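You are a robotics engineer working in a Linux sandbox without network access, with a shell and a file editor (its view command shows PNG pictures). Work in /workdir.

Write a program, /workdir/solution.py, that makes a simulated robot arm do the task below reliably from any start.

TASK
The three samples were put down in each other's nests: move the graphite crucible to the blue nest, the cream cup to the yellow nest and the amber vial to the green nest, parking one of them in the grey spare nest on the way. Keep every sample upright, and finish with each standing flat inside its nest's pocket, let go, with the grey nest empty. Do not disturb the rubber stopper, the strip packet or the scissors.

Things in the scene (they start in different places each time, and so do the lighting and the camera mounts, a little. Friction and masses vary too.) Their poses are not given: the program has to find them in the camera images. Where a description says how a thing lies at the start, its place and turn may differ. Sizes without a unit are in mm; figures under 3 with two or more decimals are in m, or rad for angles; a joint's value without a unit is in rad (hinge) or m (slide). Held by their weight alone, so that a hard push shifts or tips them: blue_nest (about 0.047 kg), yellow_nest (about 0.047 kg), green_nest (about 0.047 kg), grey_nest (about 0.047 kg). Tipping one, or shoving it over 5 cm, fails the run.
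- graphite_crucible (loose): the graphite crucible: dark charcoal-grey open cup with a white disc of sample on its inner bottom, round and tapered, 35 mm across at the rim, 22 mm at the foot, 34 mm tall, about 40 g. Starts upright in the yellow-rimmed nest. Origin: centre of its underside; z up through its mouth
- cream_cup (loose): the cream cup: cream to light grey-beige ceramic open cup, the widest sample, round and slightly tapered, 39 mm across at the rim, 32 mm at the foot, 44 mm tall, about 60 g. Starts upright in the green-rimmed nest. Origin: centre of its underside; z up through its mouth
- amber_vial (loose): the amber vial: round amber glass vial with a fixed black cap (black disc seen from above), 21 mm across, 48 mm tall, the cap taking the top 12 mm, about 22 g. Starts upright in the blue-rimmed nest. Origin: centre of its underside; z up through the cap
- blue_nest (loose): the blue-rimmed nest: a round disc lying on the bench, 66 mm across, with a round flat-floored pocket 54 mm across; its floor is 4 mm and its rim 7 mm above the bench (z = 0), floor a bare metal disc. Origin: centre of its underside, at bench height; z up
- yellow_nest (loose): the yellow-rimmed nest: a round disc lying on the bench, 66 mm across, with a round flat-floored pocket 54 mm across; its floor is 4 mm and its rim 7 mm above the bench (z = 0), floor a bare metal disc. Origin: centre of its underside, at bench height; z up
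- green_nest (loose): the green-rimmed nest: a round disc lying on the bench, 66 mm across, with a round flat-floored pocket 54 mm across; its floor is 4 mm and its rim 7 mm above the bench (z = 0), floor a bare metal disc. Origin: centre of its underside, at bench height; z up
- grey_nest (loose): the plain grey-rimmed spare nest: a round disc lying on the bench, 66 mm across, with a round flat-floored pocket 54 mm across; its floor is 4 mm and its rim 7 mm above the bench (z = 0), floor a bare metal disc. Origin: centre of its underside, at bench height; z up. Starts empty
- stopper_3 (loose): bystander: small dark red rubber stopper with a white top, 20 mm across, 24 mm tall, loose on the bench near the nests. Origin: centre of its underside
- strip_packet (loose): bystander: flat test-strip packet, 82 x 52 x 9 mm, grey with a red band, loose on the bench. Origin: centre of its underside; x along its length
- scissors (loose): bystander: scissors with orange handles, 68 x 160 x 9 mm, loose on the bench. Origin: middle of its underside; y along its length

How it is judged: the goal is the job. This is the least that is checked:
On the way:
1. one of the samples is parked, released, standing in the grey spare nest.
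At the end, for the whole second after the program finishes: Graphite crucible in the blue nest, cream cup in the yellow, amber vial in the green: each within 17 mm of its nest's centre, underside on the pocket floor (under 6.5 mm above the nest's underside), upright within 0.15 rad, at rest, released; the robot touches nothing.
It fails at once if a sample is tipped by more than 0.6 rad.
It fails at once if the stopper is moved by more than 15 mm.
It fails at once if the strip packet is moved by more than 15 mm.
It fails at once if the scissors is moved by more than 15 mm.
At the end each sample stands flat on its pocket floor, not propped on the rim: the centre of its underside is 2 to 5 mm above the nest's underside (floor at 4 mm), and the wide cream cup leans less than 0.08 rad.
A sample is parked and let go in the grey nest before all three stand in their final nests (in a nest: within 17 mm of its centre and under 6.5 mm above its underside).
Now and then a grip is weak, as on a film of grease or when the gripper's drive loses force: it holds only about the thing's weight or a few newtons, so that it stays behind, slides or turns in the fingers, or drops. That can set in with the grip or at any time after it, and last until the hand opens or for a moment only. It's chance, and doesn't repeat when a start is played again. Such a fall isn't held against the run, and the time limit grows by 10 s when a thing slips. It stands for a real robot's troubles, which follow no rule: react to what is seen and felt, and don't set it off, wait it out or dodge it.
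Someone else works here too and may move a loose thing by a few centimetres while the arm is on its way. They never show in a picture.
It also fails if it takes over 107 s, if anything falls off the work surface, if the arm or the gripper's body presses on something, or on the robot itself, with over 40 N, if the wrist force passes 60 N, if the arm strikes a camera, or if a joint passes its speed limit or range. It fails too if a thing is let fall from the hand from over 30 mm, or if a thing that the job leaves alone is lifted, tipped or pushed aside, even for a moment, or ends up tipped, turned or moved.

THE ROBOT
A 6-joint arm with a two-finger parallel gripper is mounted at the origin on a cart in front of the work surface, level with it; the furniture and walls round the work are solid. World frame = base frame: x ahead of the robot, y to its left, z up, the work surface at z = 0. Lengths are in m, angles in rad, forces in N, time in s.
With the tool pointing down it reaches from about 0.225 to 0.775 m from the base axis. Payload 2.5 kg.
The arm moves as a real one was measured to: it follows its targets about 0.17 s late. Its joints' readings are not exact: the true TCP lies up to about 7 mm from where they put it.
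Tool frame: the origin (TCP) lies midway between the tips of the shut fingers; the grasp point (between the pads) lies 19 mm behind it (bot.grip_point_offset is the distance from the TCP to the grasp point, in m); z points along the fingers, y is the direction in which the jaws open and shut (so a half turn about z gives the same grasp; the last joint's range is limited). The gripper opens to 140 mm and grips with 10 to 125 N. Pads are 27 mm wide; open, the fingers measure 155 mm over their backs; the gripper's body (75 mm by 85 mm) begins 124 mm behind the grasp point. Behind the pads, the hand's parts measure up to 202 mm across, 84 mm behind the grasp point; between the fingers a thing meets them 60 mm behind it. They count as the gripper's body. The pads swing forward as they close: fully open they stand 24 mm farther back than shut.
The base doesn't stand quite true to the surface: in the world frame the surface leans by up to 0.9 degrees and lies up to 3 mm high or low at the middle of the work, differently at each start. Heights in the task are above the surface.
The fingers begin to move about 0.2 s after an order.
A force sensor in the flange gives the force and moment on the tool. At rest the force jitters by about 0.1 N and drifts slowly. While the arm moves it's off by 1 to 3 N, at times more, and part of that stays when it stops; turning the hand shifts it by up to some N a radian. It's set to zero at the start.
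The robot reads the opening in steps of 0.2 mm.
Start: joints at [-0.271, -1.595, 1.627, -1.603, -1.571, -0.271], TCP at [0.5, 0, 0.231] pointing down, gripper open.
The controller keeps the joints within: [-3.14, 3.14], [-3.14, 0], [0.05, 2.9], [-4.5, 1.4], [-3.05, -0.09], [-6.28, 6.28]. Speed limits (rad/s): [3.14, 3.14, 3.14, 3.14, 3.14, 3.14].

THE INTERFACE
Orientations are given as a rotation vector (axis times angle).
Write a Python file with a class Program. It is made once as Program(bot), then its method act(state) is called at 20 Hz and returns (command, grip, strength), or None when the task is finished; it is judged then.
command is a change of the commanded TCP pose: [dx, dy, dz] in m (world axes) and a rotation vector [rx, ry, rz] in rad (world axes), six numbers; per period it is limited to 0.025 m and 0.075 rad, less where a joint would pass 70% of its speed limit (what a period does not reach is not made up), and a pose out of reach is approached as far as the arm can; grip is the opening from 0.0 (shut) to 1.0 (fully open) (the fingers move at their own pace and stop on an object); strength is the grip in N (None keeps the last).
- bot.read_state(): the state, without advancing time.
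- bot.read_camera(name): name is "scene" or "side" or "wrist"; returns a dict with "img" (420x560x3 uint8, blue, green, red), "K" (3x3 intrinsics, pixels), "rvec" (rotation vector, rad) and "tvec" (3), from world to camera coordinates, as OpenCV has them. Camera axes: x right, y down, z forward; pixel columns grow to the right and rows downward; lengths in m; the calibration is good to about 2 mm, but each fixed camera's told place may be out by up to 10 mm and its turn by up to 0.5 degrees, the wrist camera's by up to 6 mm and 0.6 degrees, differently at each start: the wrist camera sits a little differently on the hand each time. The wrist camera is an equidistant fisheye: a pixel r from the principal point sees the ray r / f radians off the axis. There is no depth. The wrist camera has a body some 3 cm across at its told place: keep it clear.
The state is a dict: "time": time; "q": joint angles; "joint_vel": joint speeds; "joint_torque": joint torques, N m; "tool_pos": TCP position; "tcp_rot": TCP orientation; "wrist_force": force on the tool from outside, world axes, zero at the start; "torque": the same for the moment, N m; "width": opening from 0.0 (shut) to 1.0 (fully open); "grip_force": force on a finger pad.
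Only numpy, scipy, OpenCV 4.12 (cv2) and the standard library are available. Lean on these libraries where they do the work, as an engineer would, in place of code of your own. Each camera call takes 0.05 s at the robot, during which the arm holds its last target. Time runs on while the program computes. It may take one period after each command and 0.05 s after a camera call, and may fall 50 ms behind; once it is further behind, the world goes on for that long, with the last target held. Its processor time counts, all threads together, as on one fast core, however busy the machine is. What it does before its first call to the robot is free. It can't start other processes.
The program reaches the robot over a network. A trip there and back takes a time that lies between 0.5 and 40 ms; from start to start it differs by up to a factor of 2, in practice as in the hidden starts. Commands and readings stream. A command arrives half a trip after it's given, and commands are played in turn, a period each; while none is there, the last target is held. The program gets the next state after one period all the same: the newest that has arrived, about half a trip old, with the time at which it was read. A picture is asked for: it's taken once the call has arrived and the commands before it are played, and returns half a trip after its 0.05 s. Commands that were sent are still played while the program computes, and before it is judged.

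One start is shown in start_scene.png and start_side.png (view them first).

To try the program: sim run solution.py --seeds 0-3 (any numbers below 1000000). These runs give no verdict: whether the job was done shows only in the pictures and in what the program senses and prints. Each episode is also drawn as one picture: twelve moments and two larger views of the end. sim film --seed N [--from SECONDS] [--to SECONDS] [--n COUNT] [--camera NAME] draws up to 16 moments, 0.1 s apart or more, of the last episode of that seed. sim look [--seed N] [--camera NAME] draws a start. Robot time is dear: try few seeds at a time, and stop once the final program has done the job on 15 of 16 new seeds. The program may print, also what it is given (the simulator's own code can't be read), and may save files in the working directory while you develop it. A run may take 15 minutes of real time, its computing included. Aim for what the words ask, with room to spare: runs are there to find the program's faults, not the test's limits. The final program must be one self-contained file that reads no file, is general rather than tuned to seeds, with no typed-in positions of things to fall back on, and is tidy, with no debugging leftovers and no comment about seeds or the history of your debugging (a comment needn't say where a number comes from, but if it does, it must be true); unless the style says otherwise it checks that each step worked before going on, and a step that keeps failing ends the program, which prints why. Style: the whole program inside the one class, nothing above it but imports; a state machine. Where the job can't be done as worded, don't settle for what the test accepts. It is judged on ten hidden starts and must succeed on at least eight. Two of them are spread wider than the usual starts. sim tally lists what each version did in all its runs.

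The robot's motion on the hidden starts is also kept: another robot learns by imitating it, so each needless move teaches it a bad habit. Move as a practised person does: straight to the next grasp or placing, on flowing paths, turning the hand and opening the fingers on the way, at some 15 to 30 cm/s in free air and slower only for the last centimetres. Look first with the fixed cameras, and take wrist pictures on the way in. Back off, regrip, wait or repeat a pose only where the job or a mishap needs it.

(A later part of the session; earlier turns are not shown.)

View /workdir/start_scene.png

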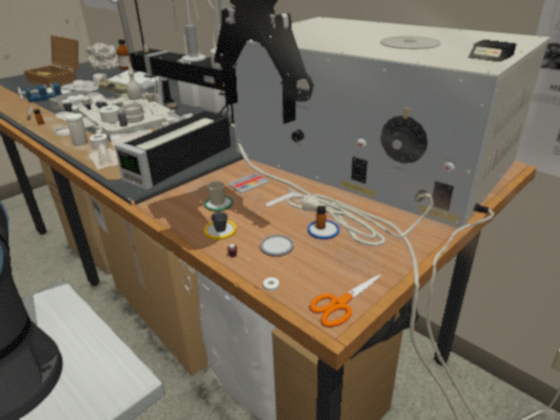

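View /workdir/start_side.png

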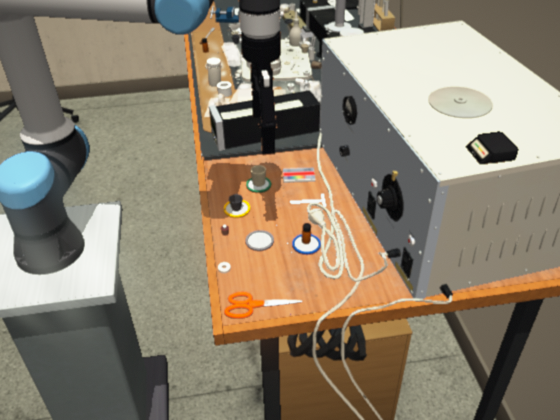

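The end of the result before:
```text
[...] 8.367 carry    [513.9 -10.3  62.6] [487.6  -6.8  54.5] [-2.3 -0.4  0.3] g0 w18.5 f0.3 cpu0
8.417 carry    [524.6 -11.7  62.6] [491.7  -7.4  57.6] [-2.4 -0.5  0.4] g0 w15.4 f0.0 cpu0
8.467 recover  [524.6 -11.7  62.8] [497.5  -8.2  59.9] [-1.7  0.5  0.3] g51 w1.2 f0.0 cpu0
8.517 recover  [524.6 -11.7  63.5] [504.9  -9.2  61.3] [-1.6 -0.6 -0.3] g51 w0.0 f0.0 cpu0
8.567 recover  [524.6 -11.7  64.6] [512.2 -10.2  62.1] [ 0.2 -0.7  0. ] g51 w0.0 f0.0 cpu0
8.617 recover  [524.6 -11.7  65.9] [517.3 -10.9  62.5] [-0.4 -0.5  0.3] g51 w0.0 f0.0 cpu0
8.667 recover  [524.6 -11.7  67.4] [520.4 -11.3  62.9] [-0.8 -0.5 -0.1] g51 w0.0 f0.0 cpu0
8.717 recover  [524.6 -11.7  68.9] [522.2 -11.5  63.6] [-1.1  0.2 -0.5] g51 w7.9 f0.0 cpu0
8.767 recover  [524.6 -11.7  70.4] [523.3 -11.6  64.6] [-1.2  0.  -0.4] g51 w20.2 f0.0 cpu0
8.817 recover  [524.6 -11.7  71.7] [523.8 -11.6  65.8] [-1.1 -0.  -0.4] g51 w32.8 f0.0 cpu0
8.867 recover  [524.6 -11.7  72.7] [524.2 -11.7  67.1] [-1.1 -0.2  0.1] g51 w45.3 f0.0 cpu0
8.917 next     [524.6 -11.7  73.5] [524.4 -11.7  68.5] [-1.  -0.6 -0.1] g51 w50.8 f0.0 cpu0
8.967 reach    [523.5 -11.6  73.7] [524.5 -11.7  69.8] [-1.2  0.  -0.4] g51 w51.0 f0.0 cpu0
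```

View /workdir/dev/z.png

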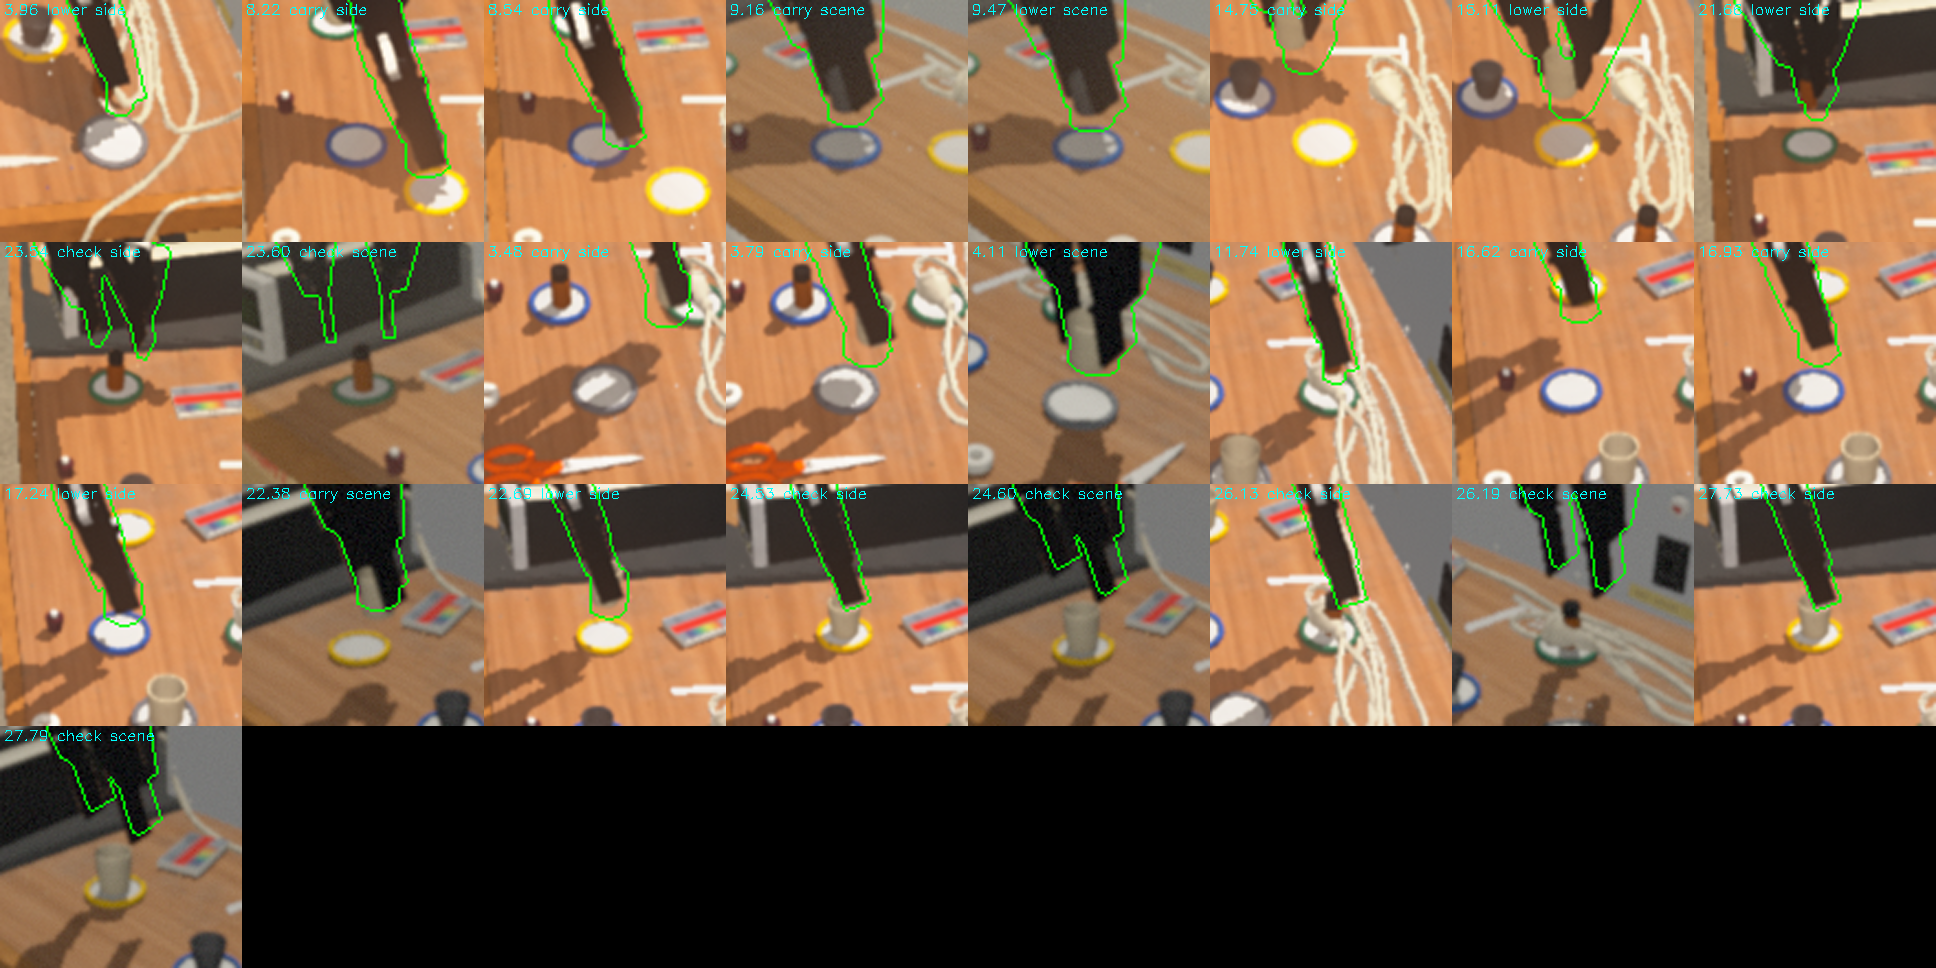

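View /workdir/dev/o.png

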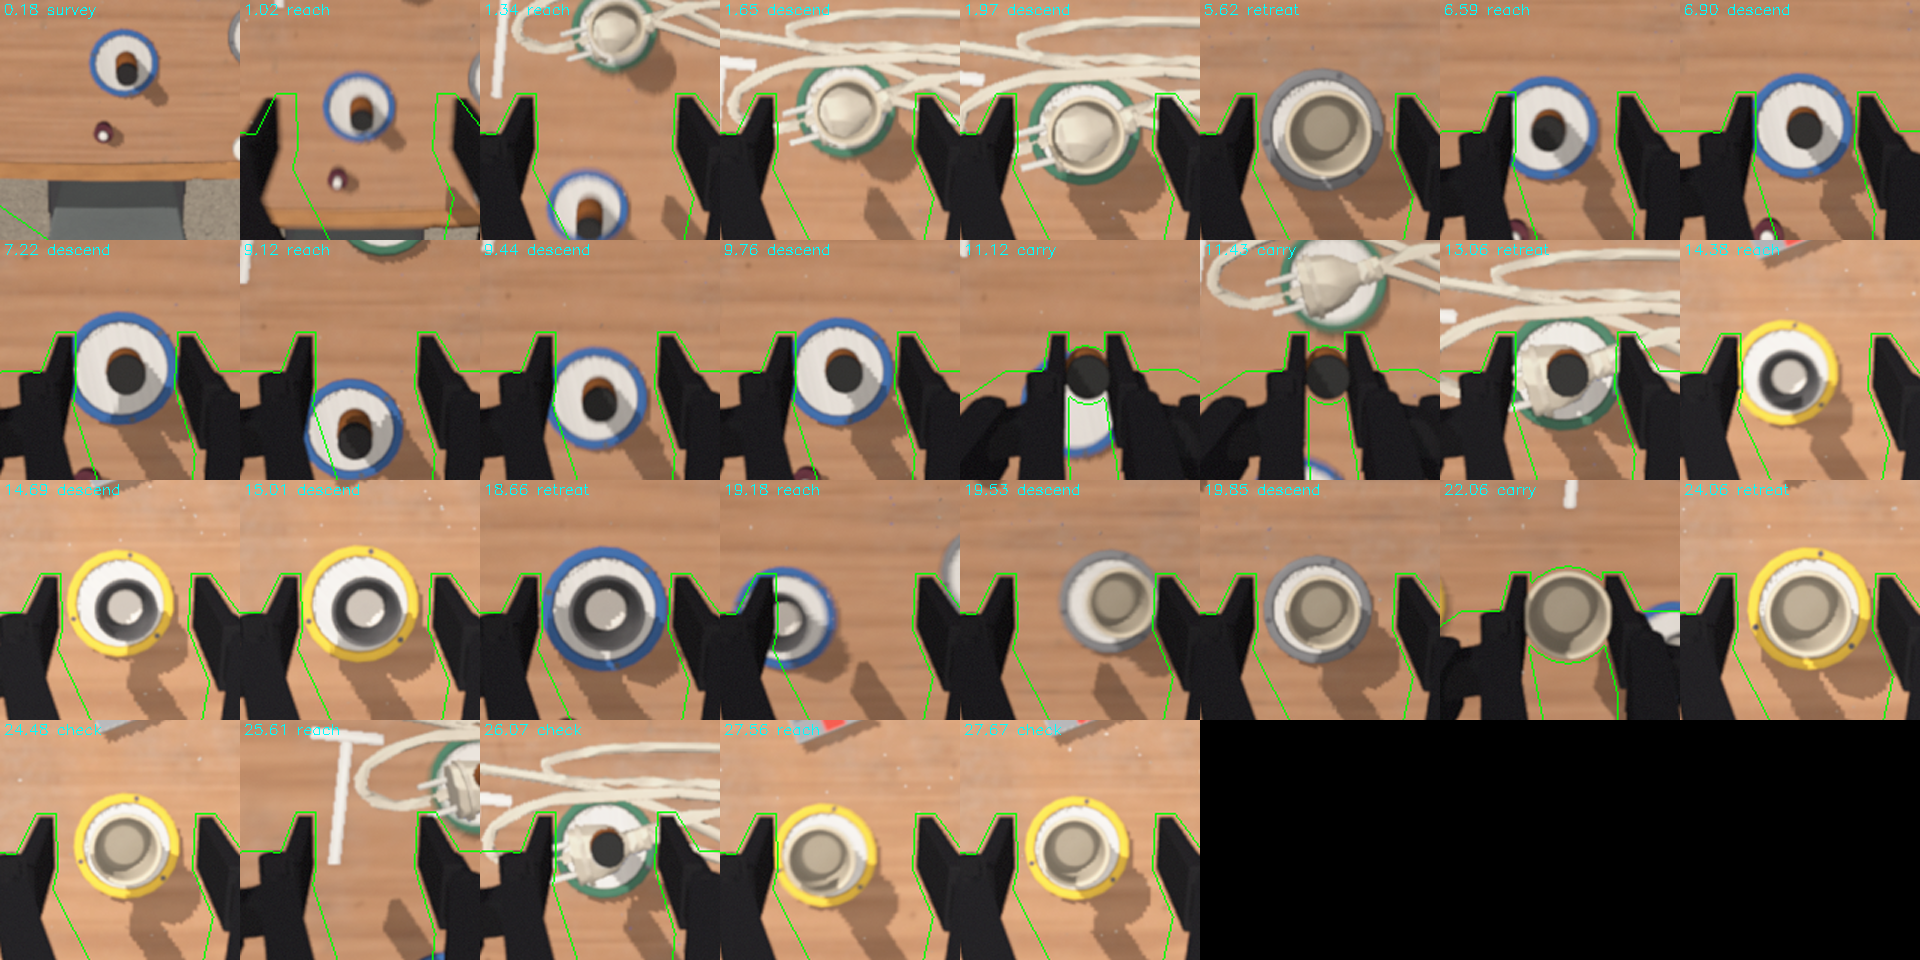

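```bash
cd /workdir; cat > dev/t5.py <<'E'
exec(open('dev/rl.py').read())
import collections
C=collections.defaultdict(list);T=[]
for f in sorted(glob.glob('dev/runs/*.pkl'))[1:]:
  for p,r,v in views(load(os.path.basename(f)[:-4])[1]):
    p.bodies=r['bodies']
    if r['cam']=='wrist' and r['phase'] in('reach','descend','retreat'):
        n=r['name'];foot,q=p.find_body(v,n,r['bodies'][n],.06)
        g,sc=p.body_map(v,n,foot,.11,.002);d=np.linalg.norm(g-foot[:2],axis=2);sc[(d<.015)|(d>.07)]=0
        C[n].append((q,sc.max()))
        g,b,cl=p.plan_view(v,foot,.035,foot[2]+p.SHAPE[n][2],.0005);T.append((q,n,b,p.likeness(b,n)))
    if r['cam']!='wrist' and r['phase'] in('carry','lower'):
        n=r['nest'];g,sc=p.nest_map(v,n,r['nests'][n],.11,0);xy,q=p.peak(g,sc);d=np.linalg.norm(g-xy,axis=2);sc[(d<.015)|(d>.07)]=0
        C[n+r['cam']].append((q,sc.max()))
for k,v in sorted(C.items()): v=np.array(v);print(k,len(v),'lowest',(np.sort(v[:,0])[:8]*100).round(),'med %.2f'%np.median(v[:,0]),'false',(np.sort(v[:,1])[-4:]*100).round())
T.sort(key=lambda t:t[0]);O=[]
for n in('vial','crucible','cup'):
    t=[x for x in T if x[1]==n][:12];O+=[np.hstack([x[2] for x in t]),np.hstack([np.dstack([x[3]*255]*3) for x in t])]
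    print(n,[x[2][70,70 if n=='vial' else 45].astype(int).tolist() for x in t])
cv2.imwrite('dev/o.png',np.vstack(O).astype(np.uint8))
E
python3 dev/t5.py
```

View /workdir/dev/o.png

```text
bluescene 2 lowest [27. 30.] med 0.29 false [8. 9.]
blueside 10 lowest [ 4. 17. 51. 53. 55. 60. 67. 68.] med 0.58 false [10. 11. 11. 11.]
crucible 16 lowest [54. 59. 59. 63. 65. 66. 67. 68.] med 0.70 false [7. 8. 8. 8.]
cup 23 lowest [50. 51. 51. 52. 53. 53. 54. 54.] med 0.56 false [14. 15. 16. 21.]
greenside 7 lowest [26. 37. 38. 39. 50. 51. 59.] med 0.39 false [10. 11. 11. 12.]
greyscene 1 lowest [97.] med 0.97 false [22.]
greyside 6 lowest [102. 104. 104. 105. 107. 116.] med 1.05 false [ 8. 11. 13. 19.]
vial 35 lowest [23. 26. 27. 30. 33. 38. 48. 48.] med 0.59 false [14. 15. 26. 28.]
yellowscene 1 lowest [84.] med 0.84 false [15.]
yellowside 7 lowest [53. 54. 90. 94. 95. 96. 98.] med 0.94 false [17. 17. 19. 21.]
vial [[51, 54, 58], [49, 51, 56], [27, 27, 29], [47, 50, 56], [48, 51, 55], [48, 50, 54], [32, 37, 47], [35, 40, 49], [24, 26, 27], [23, 25, 28], [12, 13, 14], [38, 41, 47]]
crucible [[222, 222, 221], [51, 58, 64], [55, 62, 68], [51, 51, 52], [48, 49, 50], [32, 32, 32], [49, 48, 50], [31, 30, 30], [30, 30, 30], [28, 27, 28], [38, 37, 40], [42, 42, 47]]
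cup [[52, 69, 79], [68, 90, 104], [134, 157, 175], [70, 92, 106], [58, 71, 78], [88, 109, 125], [65, 80, 87], [74, 92, 105], [125, 146, 163], [143, 167, 185], [71, 94, 107], [52, 65, 75]]
```

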